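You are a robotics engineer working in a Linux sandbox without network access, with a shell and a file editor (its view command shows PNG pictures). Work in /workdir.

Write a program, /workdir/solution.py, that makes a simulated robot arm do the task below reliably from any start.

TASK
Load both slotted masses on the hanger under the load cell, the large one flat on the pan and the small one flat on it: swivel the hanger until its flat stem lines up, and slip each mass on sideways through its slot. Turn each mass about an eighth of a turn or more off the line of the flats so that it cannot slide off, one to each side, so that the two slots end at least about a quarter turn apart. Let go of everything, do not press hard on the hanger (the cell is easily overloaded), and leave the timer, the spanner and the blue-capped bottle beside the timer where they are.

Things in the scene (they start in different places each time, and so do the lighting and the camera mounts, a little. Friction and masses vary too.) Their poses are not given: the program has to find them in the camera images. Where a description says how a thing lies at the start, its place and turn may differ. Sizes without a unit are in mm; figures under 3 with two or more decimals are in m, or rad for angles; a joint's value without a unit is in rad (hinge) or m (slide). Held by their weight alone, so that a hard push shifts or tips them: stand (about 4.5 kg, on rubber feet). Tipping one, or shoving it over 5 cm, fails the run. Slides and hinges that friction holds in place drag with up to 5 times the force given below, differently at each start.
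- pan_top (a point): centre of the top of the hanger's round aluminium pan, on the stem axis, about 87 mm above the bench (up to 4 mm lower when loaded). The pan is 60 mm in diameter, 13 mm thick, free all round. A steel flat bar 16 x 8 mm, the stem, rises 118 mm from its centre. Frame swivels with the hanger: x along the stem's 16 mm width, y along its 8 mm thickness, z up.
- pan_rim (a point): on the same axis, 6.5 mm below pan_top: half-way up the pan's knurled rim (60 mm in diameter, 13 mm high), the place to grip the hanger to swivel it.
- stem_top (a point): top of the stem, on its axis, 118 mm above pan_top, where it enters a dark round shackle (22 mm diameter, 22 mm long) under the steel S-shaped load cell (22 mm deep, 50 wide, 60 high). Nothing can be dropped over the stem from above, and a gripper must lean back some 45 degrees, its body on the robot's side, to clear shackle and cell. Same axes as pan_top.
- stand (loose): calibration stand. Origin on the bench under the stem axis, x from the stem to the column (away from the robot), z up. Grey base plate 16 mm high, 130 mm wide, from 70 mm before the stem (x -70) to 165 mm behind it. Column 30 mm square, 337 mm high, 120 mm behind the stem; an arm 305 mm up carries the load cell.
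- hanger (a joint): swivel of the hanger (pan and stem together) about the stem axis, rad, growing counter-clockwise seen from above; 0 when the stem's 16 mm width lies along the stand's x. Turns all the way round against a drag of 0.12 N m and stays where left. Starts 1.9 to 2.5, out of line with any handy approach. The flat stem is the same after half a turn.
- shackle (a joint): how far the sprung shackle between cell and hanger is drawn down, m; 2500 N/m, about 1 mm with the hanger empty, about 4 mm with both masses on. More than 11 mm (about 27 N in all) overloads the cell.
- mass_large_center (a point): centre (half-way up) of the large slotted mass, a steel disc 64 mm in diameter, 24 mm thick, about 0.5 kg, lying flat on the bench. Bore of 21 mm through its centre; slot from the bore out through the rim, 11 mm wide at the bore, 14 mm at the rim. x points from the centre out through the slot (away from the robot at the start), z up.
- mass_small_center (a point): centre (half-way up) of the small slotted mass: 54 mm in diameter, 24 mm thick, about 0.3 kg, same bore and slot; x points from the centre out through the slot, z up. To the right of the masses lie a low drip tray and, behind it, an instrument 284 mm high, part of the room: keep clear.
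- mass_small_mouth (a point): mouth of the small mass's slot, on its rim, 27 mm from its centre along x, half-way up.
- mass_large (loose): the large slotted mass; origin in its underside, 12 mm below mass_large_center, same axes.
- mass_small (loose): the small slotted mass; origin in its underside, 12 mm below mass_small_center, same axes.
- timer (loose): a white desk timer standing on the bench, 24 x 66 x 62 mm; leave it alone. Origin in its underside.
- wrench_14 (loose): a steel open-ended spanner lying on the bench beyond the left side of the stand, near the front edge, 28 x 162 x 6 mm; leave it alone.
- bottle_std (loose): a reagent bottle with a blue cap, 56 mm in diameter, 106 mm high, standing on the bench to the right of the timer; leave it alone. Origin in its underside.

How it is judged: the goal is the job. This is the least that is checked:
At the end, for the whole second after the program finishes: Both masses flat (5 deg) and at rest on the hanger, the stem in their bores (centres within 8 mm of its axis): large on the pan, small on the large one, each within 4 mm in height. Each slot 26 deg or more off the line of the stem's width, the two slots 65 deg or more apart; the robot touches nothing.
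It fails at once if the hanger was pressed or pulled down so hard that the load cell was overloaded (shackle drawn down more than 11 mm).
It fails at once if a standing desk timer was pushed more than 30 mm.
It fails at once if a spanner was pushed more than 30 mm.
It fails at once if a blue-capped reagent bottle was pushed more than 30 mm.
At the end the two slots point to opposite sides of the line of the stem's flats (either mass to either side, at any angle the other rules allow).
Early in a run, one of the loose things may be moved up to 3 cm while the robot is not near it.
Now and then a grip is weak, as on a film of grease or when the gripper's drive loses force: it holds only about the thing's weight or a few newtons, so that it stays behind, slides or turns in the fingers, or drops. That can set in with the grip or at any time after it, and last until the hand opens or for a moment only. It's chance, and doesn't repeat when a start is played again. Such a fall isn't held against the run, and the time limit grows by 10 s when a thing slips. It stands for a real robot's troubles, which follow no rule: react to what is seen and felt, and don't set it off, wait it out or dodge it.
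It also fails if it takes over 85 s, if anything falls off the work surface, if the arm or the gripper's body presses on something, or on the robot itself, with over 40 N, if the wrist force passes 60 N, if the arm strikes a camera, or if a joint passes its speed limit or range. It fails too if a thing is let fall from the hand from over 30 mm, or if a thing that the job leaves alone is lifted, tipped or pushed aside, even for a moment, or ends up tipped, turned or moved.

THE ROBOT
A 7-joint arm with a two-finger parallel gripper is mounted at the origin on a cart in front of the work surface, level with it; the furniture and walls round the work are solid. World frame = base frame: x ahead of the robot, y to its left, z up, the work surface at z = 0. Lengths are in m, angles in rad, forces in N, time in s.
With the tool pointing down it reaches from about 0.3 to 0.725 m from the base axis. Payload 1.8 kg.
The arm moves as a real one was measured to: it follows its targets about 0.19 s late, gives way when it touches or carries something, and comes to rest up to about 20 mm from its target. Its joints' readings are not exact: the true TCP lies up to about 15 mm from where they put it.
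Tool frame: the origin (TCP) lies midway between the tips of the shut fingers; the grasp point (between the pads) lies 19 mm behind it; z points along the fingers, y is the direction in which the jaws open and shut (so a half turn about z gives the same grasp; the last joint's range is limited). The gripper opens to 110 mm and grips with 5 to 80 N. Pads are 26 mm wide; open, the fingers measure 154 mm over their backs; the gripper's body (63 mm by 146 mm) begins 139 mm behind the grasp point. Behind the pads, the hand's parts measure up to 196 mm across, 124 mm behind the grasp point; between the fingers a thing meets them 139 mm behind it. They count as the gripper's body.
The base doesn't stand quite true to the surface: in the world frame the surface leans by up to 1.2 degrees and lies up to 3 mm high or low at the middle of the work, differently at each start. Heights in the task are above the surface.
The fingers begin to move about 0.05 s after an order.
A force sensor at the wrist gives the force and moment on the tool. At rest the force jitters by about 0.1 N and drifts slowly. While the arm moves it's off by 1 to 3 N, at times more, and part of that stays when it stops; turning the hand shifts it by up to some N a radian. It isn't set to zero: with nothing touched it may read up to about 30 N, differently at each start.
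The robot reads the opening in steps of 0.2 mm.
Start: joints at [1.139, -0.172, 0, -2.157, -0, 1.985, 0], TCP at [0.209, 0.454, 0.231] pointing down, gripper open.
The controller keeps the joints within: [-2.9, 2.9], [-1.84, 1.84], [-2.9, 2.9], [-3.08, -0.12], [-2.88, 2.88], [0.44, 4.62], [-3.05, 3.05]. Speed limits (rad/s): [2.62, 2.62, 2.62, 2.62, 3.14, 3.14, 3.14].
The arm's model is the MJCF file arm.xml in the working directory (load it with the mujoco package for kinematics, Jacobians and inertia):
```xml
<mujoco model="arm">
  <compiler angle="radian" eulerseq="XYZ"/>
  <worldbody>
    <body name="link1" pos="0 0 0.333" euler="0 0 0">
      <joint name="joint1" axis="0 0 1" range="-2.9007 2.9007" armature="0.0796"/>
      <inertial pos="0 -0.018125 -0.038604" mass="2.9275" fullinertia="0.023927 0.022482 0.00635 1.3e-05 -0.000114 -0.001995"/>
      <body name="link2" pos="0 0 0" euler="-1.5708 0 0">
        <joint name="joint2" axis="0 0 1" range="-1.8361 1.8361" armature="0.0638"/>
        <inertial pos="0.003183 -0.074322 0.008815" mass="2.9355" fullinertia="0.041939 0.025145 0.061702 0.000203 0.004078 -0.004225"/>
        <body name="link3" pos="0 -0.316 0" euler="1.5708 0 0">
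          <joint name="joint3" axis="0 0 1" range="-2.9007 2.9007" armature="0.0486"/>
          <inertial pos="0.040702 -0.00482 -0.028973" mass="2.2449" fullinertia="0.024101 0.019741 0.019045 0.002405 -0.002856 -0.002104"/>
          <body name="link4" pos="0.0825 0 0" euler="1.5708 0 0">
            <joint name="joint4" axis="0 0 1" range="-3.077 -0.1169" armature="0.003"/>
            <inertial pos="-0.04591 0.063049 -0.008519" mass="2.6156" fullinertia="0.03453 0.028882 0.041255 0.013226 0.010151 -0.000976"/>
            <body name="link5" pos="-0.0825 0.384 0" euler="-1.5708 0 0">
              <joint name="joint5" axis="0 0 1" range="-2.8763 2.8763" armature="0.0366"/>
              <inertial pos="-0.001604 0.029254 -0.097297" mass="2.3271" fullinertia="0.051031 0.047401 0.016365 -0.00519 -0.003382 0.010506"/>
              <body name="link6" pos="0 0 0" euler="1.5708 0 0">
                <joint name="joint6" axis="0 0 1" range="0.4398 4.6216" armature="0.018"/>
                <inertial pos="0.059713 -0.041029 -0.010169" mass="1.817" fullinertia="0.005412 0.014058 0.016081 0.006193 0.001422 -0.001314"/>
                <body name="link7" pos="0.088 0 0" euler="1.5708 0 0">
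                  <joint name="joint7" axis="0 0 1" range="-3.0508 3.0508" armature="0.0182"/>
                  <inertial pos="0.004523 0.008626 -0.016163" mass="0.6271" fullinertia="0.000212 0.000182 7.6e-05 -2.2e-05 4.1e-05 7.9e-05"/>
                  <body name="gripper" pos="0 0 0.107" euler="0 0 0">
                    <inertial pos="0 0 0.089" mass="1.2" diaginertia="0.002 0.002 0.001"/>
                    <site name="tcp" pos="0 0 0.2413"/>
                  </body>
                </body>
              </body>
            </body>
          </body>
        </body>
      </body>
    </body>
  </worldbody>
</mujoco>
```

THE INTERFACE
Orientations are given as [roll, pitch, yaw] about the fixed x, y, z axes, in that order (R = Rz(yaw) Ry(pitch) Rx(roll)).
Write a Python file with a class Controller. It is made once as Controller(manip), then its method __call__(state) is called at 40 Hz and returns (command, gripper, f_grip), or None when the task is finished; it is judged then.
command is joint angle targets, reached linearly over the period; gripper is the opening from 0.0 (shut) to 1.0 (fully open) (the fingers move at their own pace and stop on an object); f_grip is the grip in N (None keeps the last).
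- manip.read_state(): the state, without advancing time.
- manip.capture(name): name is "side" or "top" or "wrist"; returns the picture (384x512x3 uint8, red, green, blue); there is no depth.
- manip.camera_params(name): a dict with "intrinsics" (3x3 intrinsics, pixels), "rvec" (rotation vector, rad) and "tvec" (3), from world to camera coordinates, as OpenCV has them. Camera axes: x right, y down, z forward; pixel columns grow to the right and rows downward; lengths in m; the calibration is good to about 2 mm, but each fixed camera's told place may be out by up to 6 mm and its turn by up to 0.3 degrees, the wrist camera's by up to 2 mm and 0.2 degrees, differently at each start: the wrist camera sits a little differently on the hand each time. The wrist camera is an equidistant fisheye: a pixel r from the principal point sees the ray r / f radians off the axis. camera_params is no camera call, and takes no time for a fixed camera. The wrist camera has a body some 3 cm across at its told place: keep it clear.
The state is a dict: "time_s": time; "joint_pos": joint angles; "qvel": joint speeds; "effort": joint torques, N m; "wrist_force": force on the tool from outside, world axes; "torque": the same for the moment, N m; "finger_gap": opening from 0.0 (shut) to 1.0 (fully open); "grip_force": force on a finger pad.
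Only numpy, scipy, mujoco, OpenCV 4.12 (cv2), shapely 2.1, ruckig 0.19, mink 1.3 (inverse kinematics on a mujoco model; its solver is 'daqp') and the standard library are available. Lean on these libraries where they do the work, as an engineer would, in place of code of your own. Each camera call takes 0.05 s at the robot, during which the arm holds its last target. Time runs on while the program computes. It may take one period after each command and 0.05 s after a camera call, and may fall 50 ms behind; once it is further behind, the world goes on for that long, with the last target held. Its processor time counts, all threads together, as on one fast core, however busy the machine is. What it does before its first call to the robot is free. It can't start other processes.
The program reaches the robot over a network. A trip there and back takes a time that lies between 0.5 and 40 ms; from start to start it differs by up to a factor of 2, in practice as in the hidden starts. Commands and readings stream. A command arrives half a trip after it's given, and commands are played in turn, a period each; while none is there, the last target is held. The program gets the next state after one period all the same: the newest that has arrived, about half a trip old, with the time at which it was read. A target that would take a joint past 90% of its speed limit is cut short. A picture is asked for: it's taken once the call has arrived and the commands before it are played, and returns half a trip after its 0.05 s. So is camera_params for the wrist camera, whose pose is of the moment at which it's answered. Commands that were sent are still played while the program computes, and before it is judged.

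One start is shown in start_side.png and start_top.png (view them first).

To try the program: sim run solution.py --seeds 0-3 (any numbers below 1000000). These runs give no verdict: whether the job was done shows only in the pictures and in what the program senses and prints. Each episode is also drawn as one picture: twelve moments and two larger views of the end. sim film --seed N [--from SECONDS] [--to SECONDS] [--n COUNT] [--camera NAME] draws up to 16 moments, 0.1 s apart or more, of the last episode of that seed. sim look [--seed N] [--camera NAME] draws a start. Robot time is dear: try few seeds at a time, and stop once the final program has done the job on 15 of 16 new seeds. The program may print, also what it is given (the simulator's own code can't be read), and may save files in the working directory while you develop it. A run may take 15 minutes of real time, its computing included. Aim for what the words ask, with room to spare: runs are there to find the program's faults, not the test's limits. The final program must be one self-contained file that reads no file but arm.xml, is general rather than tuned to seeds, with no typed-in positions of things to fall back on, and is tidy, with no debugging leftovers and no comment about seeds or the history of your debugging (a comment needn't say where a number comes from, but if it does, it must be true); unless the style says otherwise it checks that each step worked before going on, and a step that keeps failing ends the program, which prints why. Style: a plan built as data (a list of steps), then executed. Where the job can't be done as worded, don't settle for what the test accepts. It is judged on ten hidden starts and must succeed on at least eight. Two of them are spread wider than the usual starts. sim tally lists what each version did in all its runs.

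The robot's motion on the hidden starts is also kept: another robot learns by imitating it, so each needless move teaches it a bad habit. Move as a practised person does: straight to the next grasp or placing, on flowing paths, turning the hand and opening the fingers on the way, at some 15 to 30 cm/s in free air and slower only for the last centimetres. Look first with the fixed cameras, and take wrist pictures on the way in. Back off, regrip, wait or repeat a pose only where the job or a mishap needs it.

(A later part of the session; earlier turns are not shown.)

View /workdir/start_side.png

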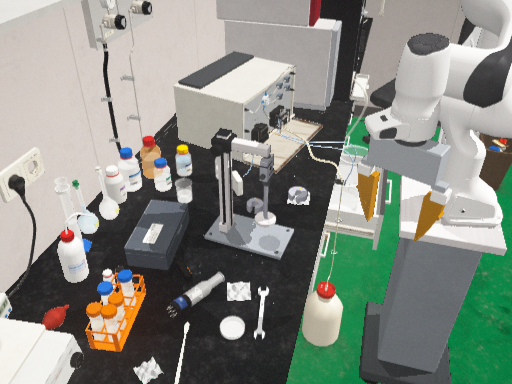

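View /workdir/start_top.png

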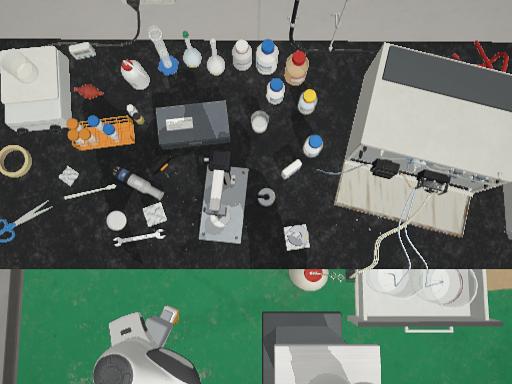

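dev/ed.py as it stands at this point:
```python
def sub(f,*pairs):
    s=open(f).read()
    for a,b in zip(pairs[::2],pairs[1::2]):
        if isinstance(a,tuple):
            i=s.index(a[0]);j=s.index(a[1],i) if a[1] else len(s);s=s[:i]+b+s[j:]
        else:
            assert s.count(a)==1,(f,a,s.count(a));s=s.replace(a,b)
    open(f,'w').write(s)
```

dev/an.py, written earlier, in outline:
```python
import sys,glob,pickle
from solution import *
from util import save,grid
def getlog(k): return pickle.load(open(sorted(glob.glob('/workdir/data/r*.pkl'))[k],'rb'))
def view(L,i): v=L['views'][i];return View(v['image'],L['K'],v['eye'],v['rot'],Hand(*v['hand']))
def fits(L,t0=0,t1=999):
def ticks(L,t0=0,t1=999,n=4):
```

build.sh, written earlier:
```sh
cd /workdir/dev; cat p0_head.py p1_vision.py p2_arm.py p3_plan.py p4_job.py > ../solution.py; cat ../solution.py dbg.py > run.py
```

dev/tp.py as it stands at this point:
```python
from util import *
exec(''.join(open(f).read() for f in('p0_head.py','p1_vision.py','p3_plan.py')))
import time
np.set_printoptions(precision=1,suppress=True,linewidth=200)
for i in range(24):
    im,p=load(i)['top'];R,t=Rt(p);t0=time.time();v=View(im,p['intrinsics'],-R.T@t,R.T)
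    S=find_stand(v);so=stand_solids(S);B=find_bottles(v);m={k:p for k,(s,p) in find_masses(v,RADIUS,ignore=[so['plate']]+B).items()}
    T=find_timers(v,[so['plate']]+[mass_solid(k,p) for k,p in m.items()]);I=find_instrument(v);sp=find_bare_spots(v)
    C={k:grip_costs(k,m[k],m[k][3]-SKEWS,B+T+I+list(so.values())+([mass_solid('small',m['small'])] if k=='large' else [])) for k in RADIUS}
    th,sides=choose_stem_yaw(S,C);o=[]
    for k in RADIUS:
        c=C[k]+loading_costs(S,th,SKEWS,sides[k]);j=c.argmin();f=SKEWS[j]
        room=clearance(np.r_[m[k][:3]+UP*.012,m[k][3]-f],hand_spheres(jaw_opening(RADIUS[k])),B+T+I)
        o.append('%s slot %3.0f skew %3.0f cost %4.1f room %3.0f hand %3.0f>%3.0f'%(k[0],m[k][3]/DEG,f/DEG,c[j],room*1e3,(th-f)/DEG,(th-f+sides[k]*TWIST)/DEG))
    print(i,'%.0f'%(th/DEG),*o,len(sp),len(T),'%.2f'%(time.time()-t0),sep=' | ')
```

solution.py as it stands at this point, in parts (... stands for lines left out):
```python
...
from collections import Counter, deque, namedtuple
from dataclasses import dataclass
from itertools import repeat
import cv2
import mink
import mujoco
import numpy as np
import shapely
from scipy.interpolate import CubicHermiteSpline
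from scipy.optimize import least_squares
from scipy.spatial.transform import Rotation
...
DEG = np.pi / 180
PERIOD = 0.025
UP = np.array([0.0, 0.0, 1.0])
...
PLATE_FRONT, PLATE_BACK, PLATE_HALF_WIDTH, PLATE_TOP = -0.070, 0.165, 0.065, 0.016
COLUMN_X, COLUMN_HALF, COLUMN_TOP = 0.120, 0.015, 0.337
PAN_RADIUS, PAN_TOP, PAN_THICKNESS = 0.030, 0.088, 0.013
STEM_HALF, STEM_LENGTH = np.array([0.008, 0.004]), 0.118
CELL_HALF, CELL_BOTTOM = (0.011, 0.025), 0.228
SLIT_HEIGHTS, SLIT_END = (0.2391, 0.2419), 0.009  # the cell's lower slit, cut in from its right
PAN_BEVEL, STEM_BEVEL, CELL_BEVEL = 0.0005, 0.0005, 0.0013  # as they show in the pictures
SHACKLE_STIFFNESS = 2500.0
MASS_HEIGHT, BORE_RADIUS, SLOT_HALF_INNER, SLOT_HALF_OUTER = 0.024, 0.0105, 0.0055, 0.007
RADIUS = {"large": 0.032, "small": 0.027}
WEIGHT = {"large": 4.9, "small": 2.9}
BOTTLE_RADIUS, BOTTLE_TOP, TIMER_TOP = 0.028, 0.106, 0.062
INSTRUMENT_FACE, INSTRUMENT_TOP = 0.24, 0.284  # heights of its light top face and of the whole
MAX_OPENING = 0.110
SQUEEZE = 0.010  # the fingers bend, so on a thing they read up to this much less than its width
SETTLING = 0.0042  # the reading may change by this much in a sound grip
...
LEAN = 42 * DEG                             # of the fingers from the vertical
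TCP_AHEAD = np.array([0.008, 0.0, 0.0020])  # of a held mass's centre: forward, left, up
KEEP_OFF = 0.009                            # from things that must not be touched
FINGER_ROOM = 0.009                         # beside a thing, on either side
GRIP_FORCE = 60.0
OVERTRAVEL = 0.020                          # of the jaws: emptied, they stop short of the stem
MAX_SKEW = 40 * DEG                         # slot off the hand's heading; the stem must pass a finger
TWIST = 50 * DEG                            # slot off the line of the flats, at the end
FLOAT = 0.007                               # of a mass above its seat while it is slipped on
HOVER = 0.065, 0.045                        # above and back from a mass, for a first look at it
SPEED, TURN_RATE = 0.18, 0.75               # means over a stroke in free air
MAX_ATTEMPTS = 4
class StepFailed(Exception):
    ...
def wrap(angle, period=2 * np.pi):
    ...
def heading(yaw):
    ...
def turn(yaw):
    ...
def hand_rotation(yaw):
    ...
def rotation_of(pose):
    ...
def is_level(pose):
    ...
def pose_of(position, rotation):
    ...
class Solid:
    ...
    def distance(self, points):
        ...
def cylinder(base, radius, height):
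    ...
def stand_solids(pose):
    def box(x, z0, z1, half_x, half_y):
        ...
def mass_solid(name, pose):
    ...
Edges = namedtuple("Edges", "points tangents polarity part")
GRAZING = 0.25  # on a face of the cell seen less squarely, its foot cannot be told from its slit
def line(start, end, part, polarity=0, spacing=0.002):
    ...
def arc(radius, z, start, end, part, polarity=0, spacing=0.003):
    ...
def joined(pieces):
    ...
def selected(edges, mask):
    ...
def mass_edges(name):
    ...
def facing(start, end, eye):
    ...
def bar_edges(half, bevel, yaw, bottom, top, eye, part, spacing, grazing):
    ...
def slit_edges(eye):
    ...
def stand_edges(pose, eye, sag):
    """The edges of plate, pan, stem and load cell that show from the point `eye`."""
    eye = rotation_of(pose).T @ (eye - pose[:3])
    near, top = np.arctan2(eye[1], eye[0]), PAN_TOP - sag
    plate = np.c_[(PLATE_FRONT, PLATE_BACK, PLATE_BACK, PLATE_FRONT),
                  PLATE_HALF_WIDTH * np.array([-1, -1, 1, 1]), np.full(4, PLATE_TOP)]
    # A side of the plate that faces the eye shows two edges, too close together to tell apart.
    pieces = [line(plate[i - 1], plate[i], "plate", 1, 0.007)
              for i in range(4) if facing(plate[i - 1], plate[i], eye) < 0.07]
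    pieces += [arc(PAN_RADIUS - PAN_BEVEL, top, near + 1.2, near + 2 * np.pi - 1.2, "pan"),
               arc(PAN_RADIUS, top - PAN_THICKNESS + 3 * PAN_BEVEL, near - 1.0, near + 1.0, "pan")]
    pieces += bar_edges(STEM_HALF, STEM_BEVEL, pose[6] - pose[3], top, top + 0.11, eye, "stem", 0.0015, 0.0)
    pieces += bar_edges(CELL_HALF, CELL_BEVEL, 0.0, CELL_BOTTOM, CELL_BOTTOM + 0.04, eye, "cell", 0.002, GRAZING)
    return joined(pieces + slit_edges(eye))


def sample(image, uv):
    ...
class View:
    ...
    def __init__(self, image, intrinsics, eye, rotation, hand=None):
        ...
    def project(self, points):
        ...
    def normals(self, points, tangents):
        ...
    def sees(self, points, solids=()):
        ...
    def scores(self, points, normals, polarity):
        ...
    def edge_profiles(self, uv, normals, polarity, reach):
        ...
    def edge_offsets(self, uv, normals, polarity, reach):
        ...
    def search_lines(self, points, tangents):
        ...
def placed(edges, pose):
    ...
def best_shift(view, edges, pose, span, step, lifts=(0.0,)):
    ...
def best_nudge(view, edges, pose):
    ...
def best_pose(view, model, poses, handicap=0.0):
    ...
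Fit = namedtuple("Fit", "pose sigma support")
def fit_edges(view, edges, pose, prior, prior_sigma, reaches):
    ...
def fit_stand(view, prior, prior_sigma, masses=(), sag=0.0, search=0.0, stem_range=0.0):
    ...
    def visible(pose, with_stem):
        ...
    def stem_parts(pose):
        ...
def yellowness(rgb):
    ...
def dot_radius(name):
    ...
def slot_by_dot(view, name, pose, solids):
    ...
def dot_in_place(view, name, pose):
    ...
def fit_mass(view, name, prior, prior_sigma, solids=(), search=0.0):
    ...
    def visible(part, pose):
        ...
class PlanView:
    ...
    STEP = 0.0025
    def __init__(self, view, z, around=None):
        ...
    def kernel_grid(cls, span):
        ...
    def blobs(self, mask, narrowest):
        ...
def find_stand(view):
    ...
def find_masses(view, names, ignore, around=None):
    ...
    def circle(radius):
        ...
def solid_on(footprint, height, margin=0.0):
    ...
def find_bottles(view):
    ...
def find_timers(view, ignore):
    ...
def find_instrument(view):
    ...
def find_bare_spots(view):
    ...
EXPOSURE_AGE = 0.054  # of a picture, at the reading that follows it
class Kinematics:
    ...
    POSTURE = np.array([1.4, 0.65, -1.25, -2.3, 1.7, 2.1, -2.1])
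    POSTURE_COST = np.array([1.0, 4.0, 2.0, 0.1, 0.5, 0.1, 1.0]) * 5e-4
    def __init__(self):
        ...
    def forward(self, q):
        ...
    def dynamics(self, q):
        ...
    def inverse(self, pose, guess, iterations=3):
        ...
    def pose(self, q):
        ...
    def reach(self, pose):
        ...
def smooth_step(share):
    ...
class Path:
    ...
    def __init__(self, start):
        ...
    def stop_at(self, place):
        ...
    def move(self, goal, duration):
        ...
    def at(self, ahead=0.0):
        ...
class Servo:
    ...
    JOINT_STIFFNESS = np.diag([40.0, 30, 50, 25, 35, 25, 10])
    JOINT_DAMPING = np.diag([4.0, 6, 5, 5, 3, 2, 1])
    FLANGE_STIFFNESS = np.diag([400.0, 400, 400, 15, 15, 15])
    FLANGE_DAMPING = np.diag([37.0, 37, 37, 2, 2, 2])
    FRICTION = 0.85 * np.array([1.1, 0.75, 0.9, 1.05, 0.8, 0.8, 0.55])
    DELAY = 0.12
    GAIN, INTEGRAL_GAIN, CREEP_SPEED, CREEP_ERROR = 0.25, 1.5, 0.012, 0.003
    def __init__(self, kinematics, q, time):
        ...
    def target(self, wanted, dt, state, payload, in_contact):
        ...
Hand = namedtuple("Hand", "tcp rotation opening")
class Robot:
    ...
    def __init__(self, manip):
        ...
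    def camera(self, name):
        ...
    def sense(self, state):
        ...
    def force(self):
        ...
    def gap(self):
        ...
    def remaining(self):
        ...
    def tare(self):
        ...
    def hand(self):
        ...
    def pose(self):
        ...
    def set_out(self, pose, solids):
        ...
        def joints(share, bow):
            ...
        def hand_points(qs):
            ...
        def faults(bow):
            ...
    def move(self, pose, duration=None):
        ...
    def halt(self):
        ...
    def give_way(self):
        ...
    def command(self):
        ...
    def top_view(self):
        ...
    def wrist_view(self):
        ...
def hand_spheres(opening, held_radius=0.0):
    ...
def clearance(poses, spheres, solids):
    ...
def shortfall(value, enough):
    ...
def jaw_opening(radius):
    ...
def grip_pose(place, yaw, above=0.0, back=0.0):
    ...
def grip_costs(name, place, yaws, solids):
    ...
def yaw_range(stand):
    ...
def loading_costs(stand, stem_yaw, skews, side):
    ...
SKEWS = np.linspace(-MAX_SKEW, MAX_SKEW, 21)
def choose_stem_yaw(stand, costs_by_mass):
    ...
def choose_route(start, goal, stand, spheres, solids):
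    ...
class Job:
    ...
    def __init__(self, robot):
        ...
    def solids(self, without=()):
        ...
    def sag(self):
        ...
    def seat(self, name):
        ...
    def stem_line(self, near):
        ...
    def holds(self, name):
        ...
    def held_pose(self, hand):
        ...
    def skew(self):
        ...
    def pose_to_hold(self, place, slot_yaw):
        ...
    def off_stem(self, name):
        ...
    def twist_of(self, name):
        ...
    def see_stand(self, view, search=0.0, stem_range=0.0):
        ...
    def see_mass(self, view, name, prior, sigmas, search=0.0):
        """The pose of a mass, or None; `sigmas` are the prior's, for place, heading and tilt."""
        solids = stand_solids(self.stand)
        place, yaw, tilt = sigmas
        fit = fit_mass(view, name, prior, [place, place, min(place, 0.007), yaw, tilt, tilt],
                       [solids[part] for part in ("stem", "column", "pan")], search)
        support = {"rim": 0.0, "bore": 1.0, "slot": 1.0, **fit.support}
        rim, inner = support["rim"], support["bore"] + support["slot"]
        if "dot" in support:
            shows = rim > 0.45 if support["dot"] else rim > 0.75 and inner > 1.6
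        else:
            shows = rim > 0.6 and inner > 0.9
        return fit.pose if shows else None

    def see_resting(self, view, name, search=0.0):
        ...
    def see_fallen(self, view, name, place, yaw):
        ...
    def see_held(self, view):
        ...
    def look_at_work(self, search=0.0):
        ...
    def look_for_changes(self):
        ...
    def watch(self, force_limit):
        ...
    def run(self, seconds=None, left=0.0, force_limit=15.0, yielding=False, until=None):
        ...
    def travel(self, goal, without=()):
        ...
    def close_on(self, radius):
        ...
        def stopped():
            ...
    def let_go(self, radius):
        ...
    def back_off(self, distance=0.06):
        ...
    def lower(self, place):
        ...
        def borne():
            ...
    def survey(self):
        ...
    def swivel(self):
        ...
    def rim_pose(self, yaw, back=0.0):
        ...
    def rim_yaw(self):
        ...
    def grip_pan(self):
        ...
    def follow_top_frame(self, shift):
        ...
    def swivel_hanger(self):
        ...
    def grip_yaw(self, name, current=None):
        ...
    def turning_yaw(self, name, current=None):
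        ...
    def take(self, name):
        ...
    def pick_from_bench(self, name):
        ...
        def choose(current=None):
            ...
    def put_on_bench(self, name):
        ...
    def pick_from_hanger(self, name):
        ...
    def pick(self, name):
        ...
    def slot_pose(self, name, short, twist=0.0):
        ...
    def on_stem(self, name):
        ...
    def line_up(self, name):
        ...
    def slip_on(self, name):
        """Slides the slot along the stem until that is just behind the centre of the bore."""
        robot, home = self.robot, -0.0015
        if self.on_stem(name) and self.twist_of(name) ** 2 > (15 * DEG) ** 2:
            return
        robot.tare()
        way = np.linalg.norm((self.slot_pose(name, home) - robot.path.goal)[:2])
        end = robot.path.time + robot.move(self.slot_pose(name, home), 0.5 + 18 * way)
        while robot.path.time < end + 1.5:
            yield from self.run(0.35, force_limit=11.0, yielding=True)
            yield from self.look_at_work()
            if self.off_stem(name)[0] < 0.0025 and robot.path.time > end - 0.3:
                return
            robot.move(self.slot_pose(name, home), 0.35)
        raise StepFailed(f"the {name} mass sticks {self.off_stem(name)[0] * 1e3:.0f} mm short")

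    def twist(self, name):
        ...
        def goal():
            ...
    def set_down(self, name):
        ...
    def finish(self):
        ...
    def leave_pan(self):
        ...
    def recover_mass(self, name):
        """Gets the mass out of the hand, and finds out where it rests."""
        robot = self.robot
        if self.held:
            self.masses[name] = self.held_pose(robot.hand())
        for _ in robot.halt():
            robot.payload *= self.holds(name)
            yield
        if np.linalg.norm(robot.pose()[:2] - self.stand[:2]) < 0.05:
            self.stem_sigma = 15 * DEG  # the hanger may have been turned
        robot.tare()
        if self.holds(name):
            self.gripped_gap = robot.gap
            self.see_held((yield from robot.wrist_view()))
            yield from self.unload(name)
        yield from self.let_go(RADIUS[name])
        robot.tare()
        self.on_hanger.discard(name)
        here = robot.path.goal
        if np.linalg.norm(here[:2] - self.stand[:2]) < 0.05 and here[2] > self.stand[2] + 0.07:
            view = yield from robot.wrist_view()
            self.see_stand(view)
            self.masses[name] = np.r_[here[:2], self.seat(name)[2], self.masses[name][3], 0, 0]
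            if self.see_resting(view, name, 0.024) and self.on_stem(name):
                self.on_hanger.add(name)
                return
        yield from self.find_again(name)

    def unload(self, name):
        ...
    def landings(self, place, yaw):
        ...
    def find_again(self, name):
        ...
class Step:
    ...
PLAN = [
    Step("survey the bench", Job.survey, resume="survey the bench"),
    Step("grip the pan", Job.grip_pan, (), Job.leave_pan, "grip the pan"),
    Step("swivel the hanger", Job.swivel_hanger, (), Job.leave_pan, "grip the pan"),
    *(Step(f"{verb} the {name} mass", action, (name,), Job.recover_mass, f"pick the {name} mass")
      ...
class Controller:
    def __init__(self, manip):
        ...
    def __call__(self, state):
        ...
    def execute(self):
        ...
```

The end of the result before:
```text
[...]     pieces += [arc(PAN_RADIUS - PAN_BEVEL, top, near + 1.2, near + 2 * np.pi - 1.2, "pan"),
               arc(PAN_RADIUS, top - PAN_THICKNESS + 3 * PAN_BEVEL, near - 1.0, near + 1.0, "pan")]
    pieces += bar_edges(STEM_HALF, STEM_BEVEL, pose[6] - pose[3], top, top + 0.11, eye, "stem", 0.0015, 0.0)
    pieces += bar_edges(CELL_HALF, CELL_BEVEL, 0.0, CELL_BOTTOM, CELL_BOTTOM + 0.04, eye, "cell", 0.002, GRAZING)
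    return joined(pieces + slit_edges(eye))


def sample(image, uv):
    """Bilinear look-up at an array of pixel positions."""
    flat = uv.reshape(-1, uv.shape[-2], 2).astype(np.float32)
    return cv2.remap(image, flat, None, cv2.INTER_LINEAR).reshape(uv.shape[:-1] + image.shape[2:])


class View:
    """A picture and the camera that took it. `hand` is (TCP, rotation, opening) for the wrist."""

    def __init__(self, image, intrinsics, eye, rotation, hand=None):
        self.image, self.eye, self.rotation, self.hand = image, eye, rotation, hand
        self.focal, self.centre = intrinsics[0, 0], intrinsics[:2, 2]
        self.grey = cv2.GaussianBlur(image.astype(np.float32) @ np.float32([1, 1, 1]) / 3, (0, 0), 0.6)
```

```bash
cd /workdir/dev; python - <<'E'
from ed import sub
sub('p1_vision.py','''CELL_BOTTOM + 0.04, eye, "cell", 0.002, GRAZING)''','''CELL_BOTTOM + 0.04, eye,
                        "cell", 0.002, GRAZING)''')
E
cd ..; sh dev/build.sh; md5sum solution.py; sim run solution.py --seeds 100-103
```

```text
4b88e25aa4db32856126553c4013a6bc  solution.py
seed 100: ran (24.85 s, 0.22 s of it while the program computed)
  peaks (forces smoothed over 0.04 s; joint_speed as a share of its limit): {'wrist_N': 8.14, 'joint_speed': 0.65}
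  printed:
    Both masses are loaded; slots off the flats, in degrees: large -48, small +49.
seed 101: ran (24.82 s, 0.22 s of it while the program computed)
  peaks (forces smoothed over 0.04 s; joint_speed as a share of its limit): {'wrist_N': 7.74, 'joint_speed': 0.76}
  printed:
    Both masses are loaded; slots off the flats, in degrees: large +48, small -50.
seed 102: ran (36.71 s, 0.21 s of it while the program computed)
  peaks (forces smoothed over 0.04 s; joint_speed as a share of its limit): {'wrist_N': 7.09, 'joint_speed': 0.63}
  printed:
    26.1 s, slip on the small mass: the small mass is not where it was gripped
    29.2 s, slip on the small mass: the small mass is not where it was gripped
    Both masses are loaded; slots off the flats, in degrees: large -48, small +51.
seed 103: ran (25.32 s, 0.17 s of it while the program computed)
  peaks (forces smoothed over 0.04 s; joint_speed as a share of its limit): {'wrist_N': 6.95, 'joint_speed': 0.75}
  printed:
    Both masses are loaded; slots off the flats, in degrees: large -50, small +49.
seed 100 drawn, picture: /workdir/pics/film_56_100.png
seed 101 drawn, picture: /workdir/pics/film_56_101.png
seed 102 drawn, picture: /workdir/pics/film_56_102.png
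seed 103 drawn, picture: /workdir/pics/film_56_103.png
4 run
```

```bash
cd /workdir; sim run dev/run.py --seeds 102; cd dev; python -c "
from an import *
L=getlog(-1);print(L['steps']);t0=[t for t,n in L['steps'] if n.startswith('slip on the s')][0];fits(L,t0-.1,40)
idx=[i for i,v in enumerate(L['views']) if t0-.1<v['t']];print(idx);pics(L,idx[:8],n=4)"
```

View /tmp/z0.png

```text
seed 102: ran (34.76 s, 0.38 s of it while the program computed)
  peaks (forces smoothed over 0.04 s; joint_speed as a share of its limit): {'wrist_N': 7.06, 'joint_speed': 0.62}
  printed:
    25.6 s, slip on the small mass: the small mass is not where it was gripped
    27.9 s, pick the small mass: the small mass does not show between the fingers
    29.5 s, pick the small mass: the small mass does not show between the fingers
    31.1 s, pick the small mass: the small mass does not show between the fingers
    33.2 s, pick the small mass: there is no room to grip the small mass
    Giving up: 'pick the small mass' failed 4 times.
    data/r1799218573.25.pkl 0.0 0.3 3.8 5.7 13.9 15.5 17.0 18.4 19.6 22.9 24.9 25.6 26.8 27.9 28.4 29.5 30.0 31.1 33.2
seed 102 drawn, picture: /workdir/pics/film_57_102.png
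1 run
[(0.0083, 'survey the bench'), (0.2833, 'grip the pan'), (3.8083, 'swivel the hanger'), (5.7417, 'pick the large mass'), (13.9, 'line up the large mass'), (15.4583, 'slip on the large mass'), (17.025, 'twist the large mass'), (18.3917, 'set down the large mass'), (19.65, 'pick the small mass'), (22.8917, 'line up the small mass'), (24.85, 'slip on the small mass'), (25.6333, 'RECOVER slip on the small mass'), (26.7917, 'pick the small mass'), (27.85, 'RECOVER pick the small mass'), (28.3917, 'pick the small mass'), (29.475, 'RECOVER pick the small mass'), (30.0167, 'pick the small mass'), (31.075, 'RECOVER pick the small mass'), (33.1833, 'pick the small mass')]
25 24.85 line up the  small [504.1 345.7 117. ] [83.4 -1.8  1.4]  bore:0.2 rim:0.9 slot:0.5 dot:1.0 inhand [-17.7  -0.3   7.6]
25 24.85 line up the  stand [514.1 410.7   1.4] [-5.3  0.1 -0.5 83. ]  cell:1.0 cell f:1.0 plate:1.0 slit:1.0 stem:0.9 rel [65.4 -1.5] tw 0.4
26 25.24 slip on the  small [506.7 358.6 117.8] [83.1 -1.8  1.5]  bore:0.1 rim:0.9 slot:0.6 dot:1.0 inhand [-17.9  -0.4   7.6]
26 25.24 slip on the  stand [514.2 410.9   1.6] [-5.4  0.1 -0.6 82.7]  cell:0.9 cell f:1.0 plate:1.0 slit:1.0 stem:0.8 rel [52.3  0. ] tw 0.4
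27 25.63 slip on the  small [509.  382.3 118.6] [82.4 -1.9  1.7]  bore:0.3 rim:0.4 slot:0.7 dot:1.0 inhand [-17.9  -0.3   7.6]
27 25.63 slip on the  small [509.4 382.3 118.8] [82.8  1.7 -0.3] S bore:0.3 rim:0.4 slot:0.9 dot:1.0 inhand [-17.5  -0.    7.7]
28 26.02 RECOVER slip small [512.1 396.5 118.9] [82.2 -1.9  1.8]  bore:0.6 rim:0.2 dot:1.0 inhand [-17.6  -0.    7.7]
28 26.02 RECOVER slip small [510.8 397.9 118.1] [78.8 -0.9  8.2] S bore:0.5 rim:0.3 dot:1.0 inhand [-18.2  -2.    8.3]
29 26.79 RECOVER slip stand [514.3 411.5   2.4] [-5.3  0.1 -0.6 80.8]  cell:1.0 cell f:1.0 plate:0.9 slit:1.0 stem:0.8 
29 26.79 RECOVER slip small [512.9 394.7 109.7] [81.6  0.1  0.2] S bore:0.5 rim:0.5 dot:1.0 
30 27.08 pick the sma small [512.8 394.7 110. ] [82.   0.2  0.4]  bore:0.6 rim:0.5 dot:1.0 
31 27.85 pick the sma small [512.7 394.5 110. ] [80.8  0.4  0.4]  bore:0.4 rim:0.4 dot:1.0 
31 27.85 pick the sma small [512.7 394.5 109.8] [81.1  0.3  0.5] S bore:0.4 rim:0.4 dot:1.0 
32 28.39 RECOVER pick stand [514.3 411.6   2.6] [-5.3  0.1 -0.6 81. ]  cell:1.0 cell f:0.9 plate:0.9 slit:1.0 stem:0.8 
32 28.39 RECOVER pick small [511.1 394.2 109.9] [84.2 -0.  -0.2] S bore:0.4 rim:0.5 slot:0.3 dot:1.0 
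33 28.71 pick the sma small [511.1 394.1 109.9] [83.5  0.1 -0.3]  bore:0.5 rim:0.6 slot:0.5 dot:1.0 
34 29.48 pick the sma small [511.  393.8 110.6] [83.8  0.1 -0.5]  bore:0.5 rim:0.3 slot:0.5 dot:1.0 
34 29.48 pick the sma small [510.8 393.5 111.3] [83.8  0.1 -0.4] S bore:0.6 rim:0.3 slot:0.4 dot:1.0 
35 30.02 RECOVER pick stand [514.1 411.5   2.2] [-5.3  0.1 -0.6 80.8]  cell:0.9 cell f:1.0 plate:0.9 slit:1.0 stem:0.8 
35 30.02 RECOVER pick small [510.6 393.5 109.6] [82.5  0.1  0. ] S bore:0.4 rim:0.6 slot:0.6 dot:1.0 
36 30.31 pick the sma small [510.7 393.7 109.2] [83.9  0.1 -0.1]  bore:0.6 rim:0.5 slot:0.4 dot:1.0 
37 31.07 pick the sma small [510.9 393.8 109.1] [82.2  0.1 -0. ]  bore:0.4 rim:0.4 slot:0.6 dot:1.0 
37 31.07 pick the sma small [511.1 394.1 108.4] [82.5  0.1 -0. ] S bore:0.4 rim:0.4 slot:0.6 dot:1.0 
38 31.62 RECOVER pick stand [514.3 411.6   2.5] [-5.3  0.1 -0.6 80.6]  cell:1.0 cell f:0.9 plate:1.0 slit:1.0 stem:0.8 
38 31.62 RECOVER pick small [510.6 394.8 111.6] [79.7 -0.1  0. ] S bore:0.6 rim:0.3 slot:0.3 dot:1.0 
39 32.18 RECOVER pick small [520.  363.9  -7.4] [87.1 -0.  -0. ] S bore:0.5 rim:0.1 slot:0.2 
39 32.18 RECOVER pick small [507.1 375.9  20.4] [83.7  0.  -0.1] S bore:0.3 rim:0.2 slot:0.0 
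39 32.18 RECOVER pick small [516.4 368.3  12.8] [83.9 20.  -2.3] S bore:0.5 rim:0.1 slot:0.0 
[25, 26, 27, 28, 29, 30, 31, 32, 33, 34, 35, 36, 37, 38, 39]
```

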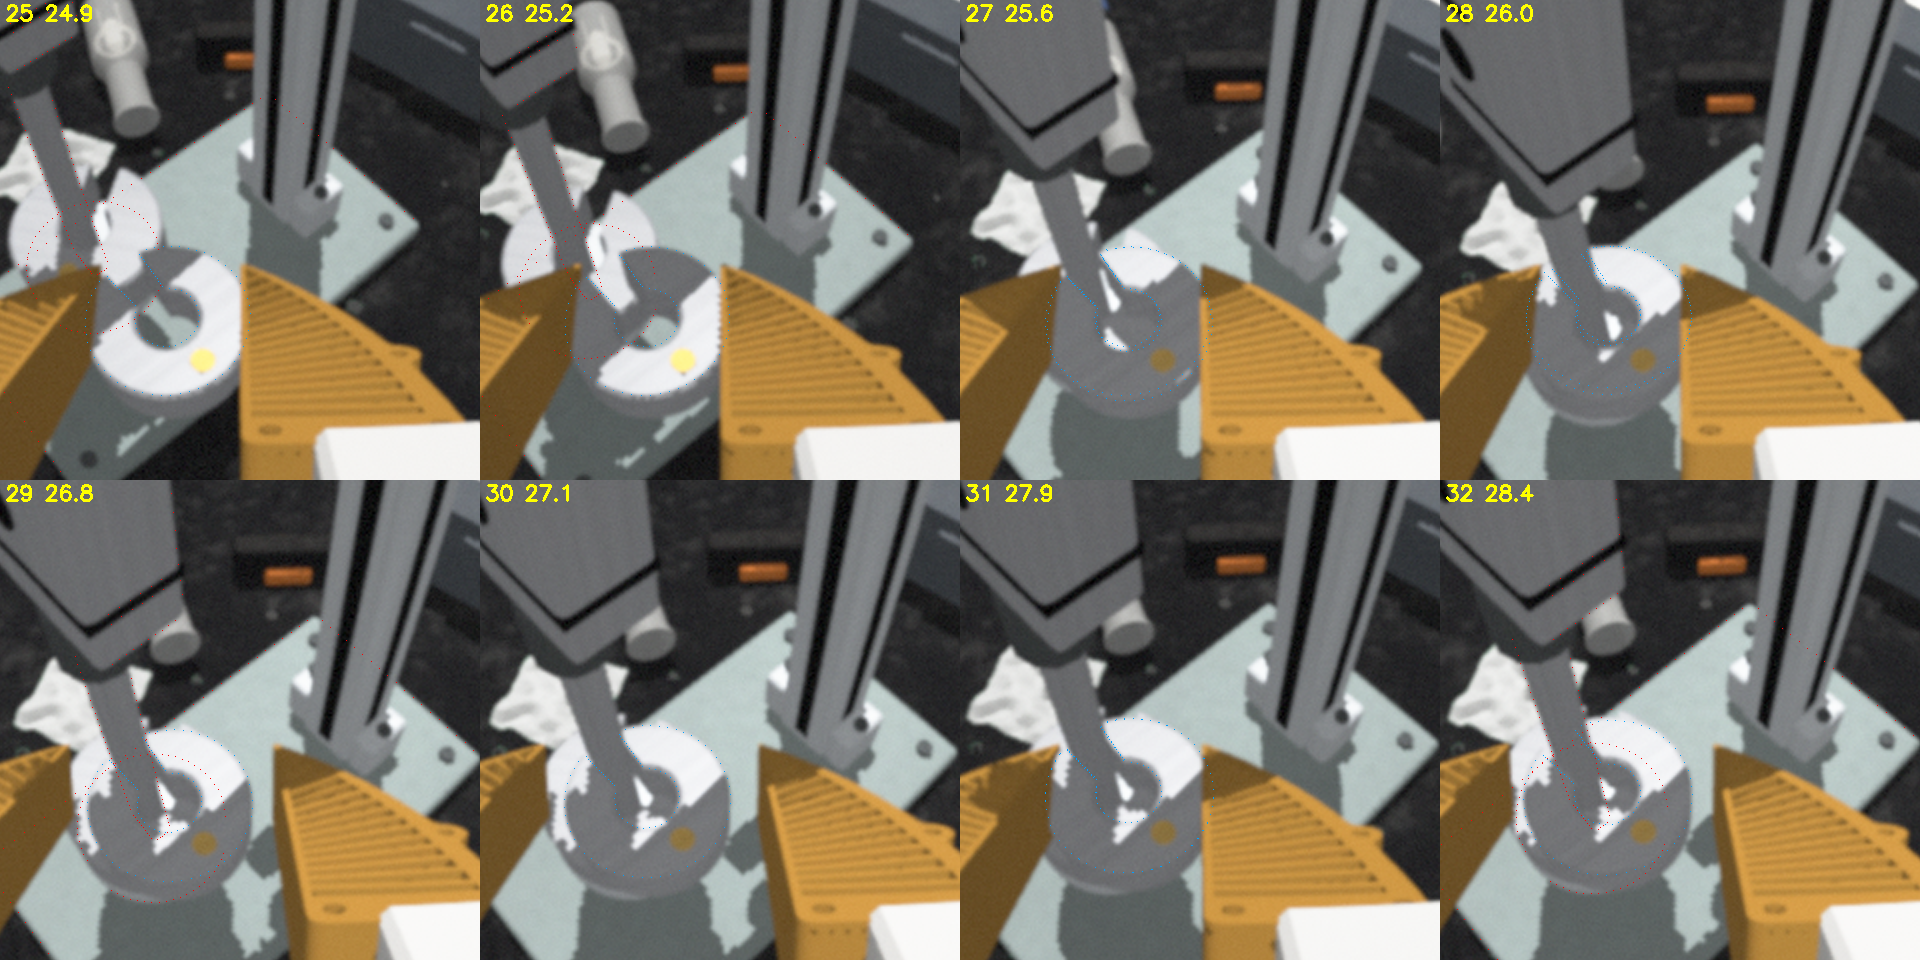

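```bash
cd /workdir/dev; cat > st7.py <<'E'
from an import *
from collections import Counter
n=len(glob.glob('/workdir/data/r*.pkl'));S=[]
for k in range(-22,0):
    L=getlog(k)
    for i,kind,p,s,sup,e in L['fits']:
        if kind!='stand' and not L['views'][i]['step'].startswith('REC'):
            S.append((sup.get('rim',0),sup.get('bore',1)+sup.get('slot',1),sup.get('dot',-1),k,i,L['views'][i]['step'],e['search']))
    # phantom: look for the small mass on the hanger while only the large one is there
    F=[f for f in L['fits'] if f[1]=='stand' and L['views'][f[0]]['step']=='set down the large mass']
    if F:
        i,_,st,_,_,e=F[-1];v=view(L,i);seat=st[:3]+rotation_of(st)[:,2]*(PAN_TOP-.002+.024);so=stand_solids(st)
        f=fit_mass(v,'small',np.r_[seat,st[6],0,0],[.024,.024,.007,.1,.02,.02],[so[q] for q in('stem','column','pan')],.024)
        print(k,'phantom',(f.pose[:3]-seat)*1e3,{a:round(b,2) for a,b in f.support.items()})
print(len(S),Counter(s[2] for s in S))
for s in sorted(S):
    if s[0]<.6 or s[2]<1 and s[0]<.85: print('%.2f %.2f'%s[:2],*s[2:])
E
python st7.py
```

```text
-22 phantom [  5.2 -11.7   4.4] {'bore': 0.16, 'rim': 0.81, 'slot': 0.71, 'dot': 1.0}
-21 phantom [  6.4 -10.3   4.6] {'bore': 0.17, 'rim': 0.66, 'slot': 0.71, 'dot': 1.0}
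-20 phantom [  2.9 -13.9   8.6] {'bore': 0.24, 'rim': 0.89, 'slot': 0.07, 'dot': 1.0}
-19 phantom [  4.4 -11.5   4.9] {'bore': 0.32, 'rim': 0.94, 'slot': 0.22, 'dot': 1.0}
-18 phantom [ -9.  -11.3   6.3] {'bore': 0.19, 'rim': 0.98, 'slot': 0.9, 'dot': 1.0}
-17 phantom [-10.8  -7.4   6.6] {'bore': 0.08, 'rim': 0.98, 'dot': 1.0}
-16 phantom [  5.5 -12.6   7.4] {'bore': 0.32, 'rim': 0.89, 'slot': 1.0, 'dot': 1.0}
-15 phantom [-8.7 -7.   3.7] {'bore': 0.08, 'rim': 0.74, 'dot': 1.0}
-14 phantom [ -9.  -10.2   7. ] {'bore': 0.04, 'rim': 1.0, 'slot': 1.0, 'dot': 0.0}
-13 phantom [-7.5 -6.7  4.2] {'bore': 0.58, 'rim': 0.49, 'dot': 1.0}
-12 phantom [  3.  -12.3   5.5] {'bore': 0.08, 'rim': 0.96, 'slot': 0.33, 'dot': 1.0}
-11 phantom [  3.4 -12.2  -4.4] {'bore': 0.12, 'rim': 0.89, 'slot': 0.93, 'dot': 1.0}
-10 phantom [  4.  -12.3   3.5] {'bore': 0.2, 'rim': 0.91, 'slot': 0.86, 'dot': 1.0}
-9 phantom [  2.1 -12.4   5.3] {'bore': 0.19, 'rim': 0.92, 'slot': 0.27, 'dot': 1.0}
-8 phantom [-8.1 -6.5  5.1] {'bore': 0.32, 'rim': 0.88, 'dot': 1.0}
-7 phantom [ -6.4 -12.6   7.3] {'bore': 0.04, 'rim': 0.96, 'dot': 1.0}
-6 phantom [  4.7 -12.8   6.2] {'bore': 0.08, 'rim': 0.87, 'slot': 0.0, 'dot': 1.0}
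-5 phantom [-7.  -9.3  5.4] {'bore': 0.24, 'rim': 0.7}
-4 phantom [  5.9 -12.9   8. ] {'bore': 0.24, 'rim': 0.89, 'slot': 1.0, 'dot': 1.0}
-3 phantom [ -5.  -12.4   6.9] {'bore': 0.15, 'rim': 0.96, 'slot': 1.0, 'dot': 1.0}
-2 phantom [  5.9 -12.7   7.4] {'bore': 0.31, 'rim': 0.89, 'slot': 0.08, 'dot': 1.0}
-1 phantom [-6.1 -8.5  2.7] {'bore': 0.33, 'rim': 0.76, 'dot': 1.0}
591 Counter({1.0: 551, -1: 33, 0.0: 7})
0.30 0.87 1.0 -10 24 slip on the small mass 0.0
0.32 0.91 1.0 -1 34 pick the small mass 0.02
0.32 1.02 1.0 -1 34 pick the small mass 0.0
0.33 1.55 1.0 -1 18 twist the large mass 0.0
0.39 0.98 1.0 -1 37 pick the small mass 0.0
0.39 0.98 1.0 -1 37 pick the small mass 0.02
0.40 1.44 1.0 -1 31 pick the small mass 0.0
0.40 1.15 1.0 -7 12 line up the large mass 0.0
0.41 1.46 1.0 -8 19 line up the small mass 0.0
0.43 1.04 1.0 -1 27 slip on the small mass 0.0
0.45 1.17 1.0 -1 27 slip on the small mass 0.014
0.45 1.44 1.0 -1 31 pick the small mass 0.02
0.46 1.36 1.0 -6 15 slip on the large mass 0.0
0.48 1.39 1.0 -8 10 slip on the large mass 0.0
0.48 1.41 1.0 -21 21 slip on the small mass 0.0
0.48 1.74 1.0 -10 22 pick the small mass 0.0
0.50 1.25 1.0 -22 27 slip on the small mass 0.0
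0.52 0.98 1.0 -1 36 pick the small mass 0.0
0.52 1.56 1.0 -1 30 pick the small mass 0.0
0.53 1.77 1.0 -21 23 slip on the small mass 0.0
0.55 0.70 1.0 -10 24 slip on the small mass 0.014
0.56 1.34 1.0 -10 23 line up the small mass 0.0
0.56 0.98 1.0 -1 33 pick the small mass 0.0
0.56 1.38 1.0 -8 13 twist the large mass 0.0
0.57 1.44 1.0 -22 26 slip on the small mass 0.0
0.57 1.35 1.0 -18 13 line up the large mass 0.0
0.58 1.60 1.0 -8 18 pick the small mass 0.0
0.58 0.94 1.0 -22 25 line up the small mass 0.0
0.60 1.24 1.0 -8 9 slip on the large mass 0.0
0.74 1.87 -1 -5 25 slip on the large mass 0.0
0.78 1.59 -1 -5 29 set down the large mass 0.0
0.81 1.76 -1 -11 4 pick the large mass 0.046
0.81 1.77 -1 -10 4 pick the large mass 0.046
0.82 0.65 0.0 -14 15 pick the small mass 0.046
0.83 1.76 -1 -5 23 line up the large mass 0.0
```

```bash
cd /workdir/dev; python - <<'E'
from ed import sub
sub('p4_job.py','''        if "dot" in support:
            shows = rim > 0.45 if''','''        if "dot" in support:  # in shadow, little but the dot may show
            shows = rim > 0.2 if''',
'''            if self.see_resting(view, name, 0.024) and self.on_stem(name):
                self.on_hanger.add(name)
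                return
''','''            if self.see_resting(view, name, 0.024) and self.on_stem(name):
                # The large mass can pass for the small one, but not with the stem in its bore or slot.
                if np.linalg.norm(self.off_stem(name)) < 0.007 or abs(self.twist_of(name)) < 25 * DEG:
                    self.on_hanger.add(name)
                    return
''','self.twist_of(name) ** 2 > (15 * DEG) ** 2','abs(self.twist_of(name)) > 15 * DEG')
E
cd ..; sh dev/build.sh; md5sum solution.py; sim run solution.py --seeds 102;  sim run solution.py --seeds 104-107
```

```text
e94bfa17eb40738821b82c703b3443da  solution.py
seed 102: ran (30.61 s, 0.28 s of it while the program computed)
  peaks (forces smoothed over 0.04 s; joint_speed as a share of its limit): {'wrist_N': 7.03, 'joint_speed': 0.63}
  printed:
    Both masses are loaded; slots off the flats, in degrees: large -48, small +48.
seed 102 drawn, picture: /workdir/pics/film_58_102.png
1 run
seed 104: ran (24.25 s, 0.3 s of it while the program computed)
  peaks (forces smoothed over 0.04 s; joint_speed as a share of its limit): {'wrist_N': 6.9, 'joint_speed': 0.76}
  printed:
    Both masses are loaded; slots off the flats, in degrees: large -50, small +50.
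seed 105: ran (31.16 s, 0.24 s of it while the program computed)
  peaks (forces smoothed over 0.04 s; joint_speed as a share of its limit): {'wrist_N': 8.42, 'joint_speed': 0.68}
  printed:
    5.8 s, swivel the hanger: the hanger was lost from sight
    20.6 s, line up the small mass: the small mass is slipping from the fingers
    Both masses are loaded; slots off the flats, in degrees: large -50, small +50.
seed 106: ran (26.78 s, 0.19 s of it while the program computed)
  peaks (forces smoothed over 0.04 s; joint_speed as a share of its limit): {'wrist_N': 7.91, 'joint_speed': 0.68}
  printed:
    Both masses are loaded; slots off the flats, in degrees: large -49, small +48.
seed 107: ran (29.3 s, 0.3 s of it while the program computed)
  peaks (forces smoothed over 0.04 s; joint_speed as a share of its limit): {'wrist_N': 8.38, 'joint_speed': 0.67}
  printed:
    18.9 s, line up the small mass: the small mass is slipping from the fingers
    Both masses are loaded; slots off the flats, in degrees: large -49, small +48.
seed 104 drawn, picture: /workdir/pics/film_62_104.png
seed 105 drawn, picture: /workdir/pics/film_62_105.png
seed 106 drawn, picture: /workdir/pics/film_62_106.png
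seed 107 drawn, picture: /workdir/pics/film_62_107.png
4 run
```

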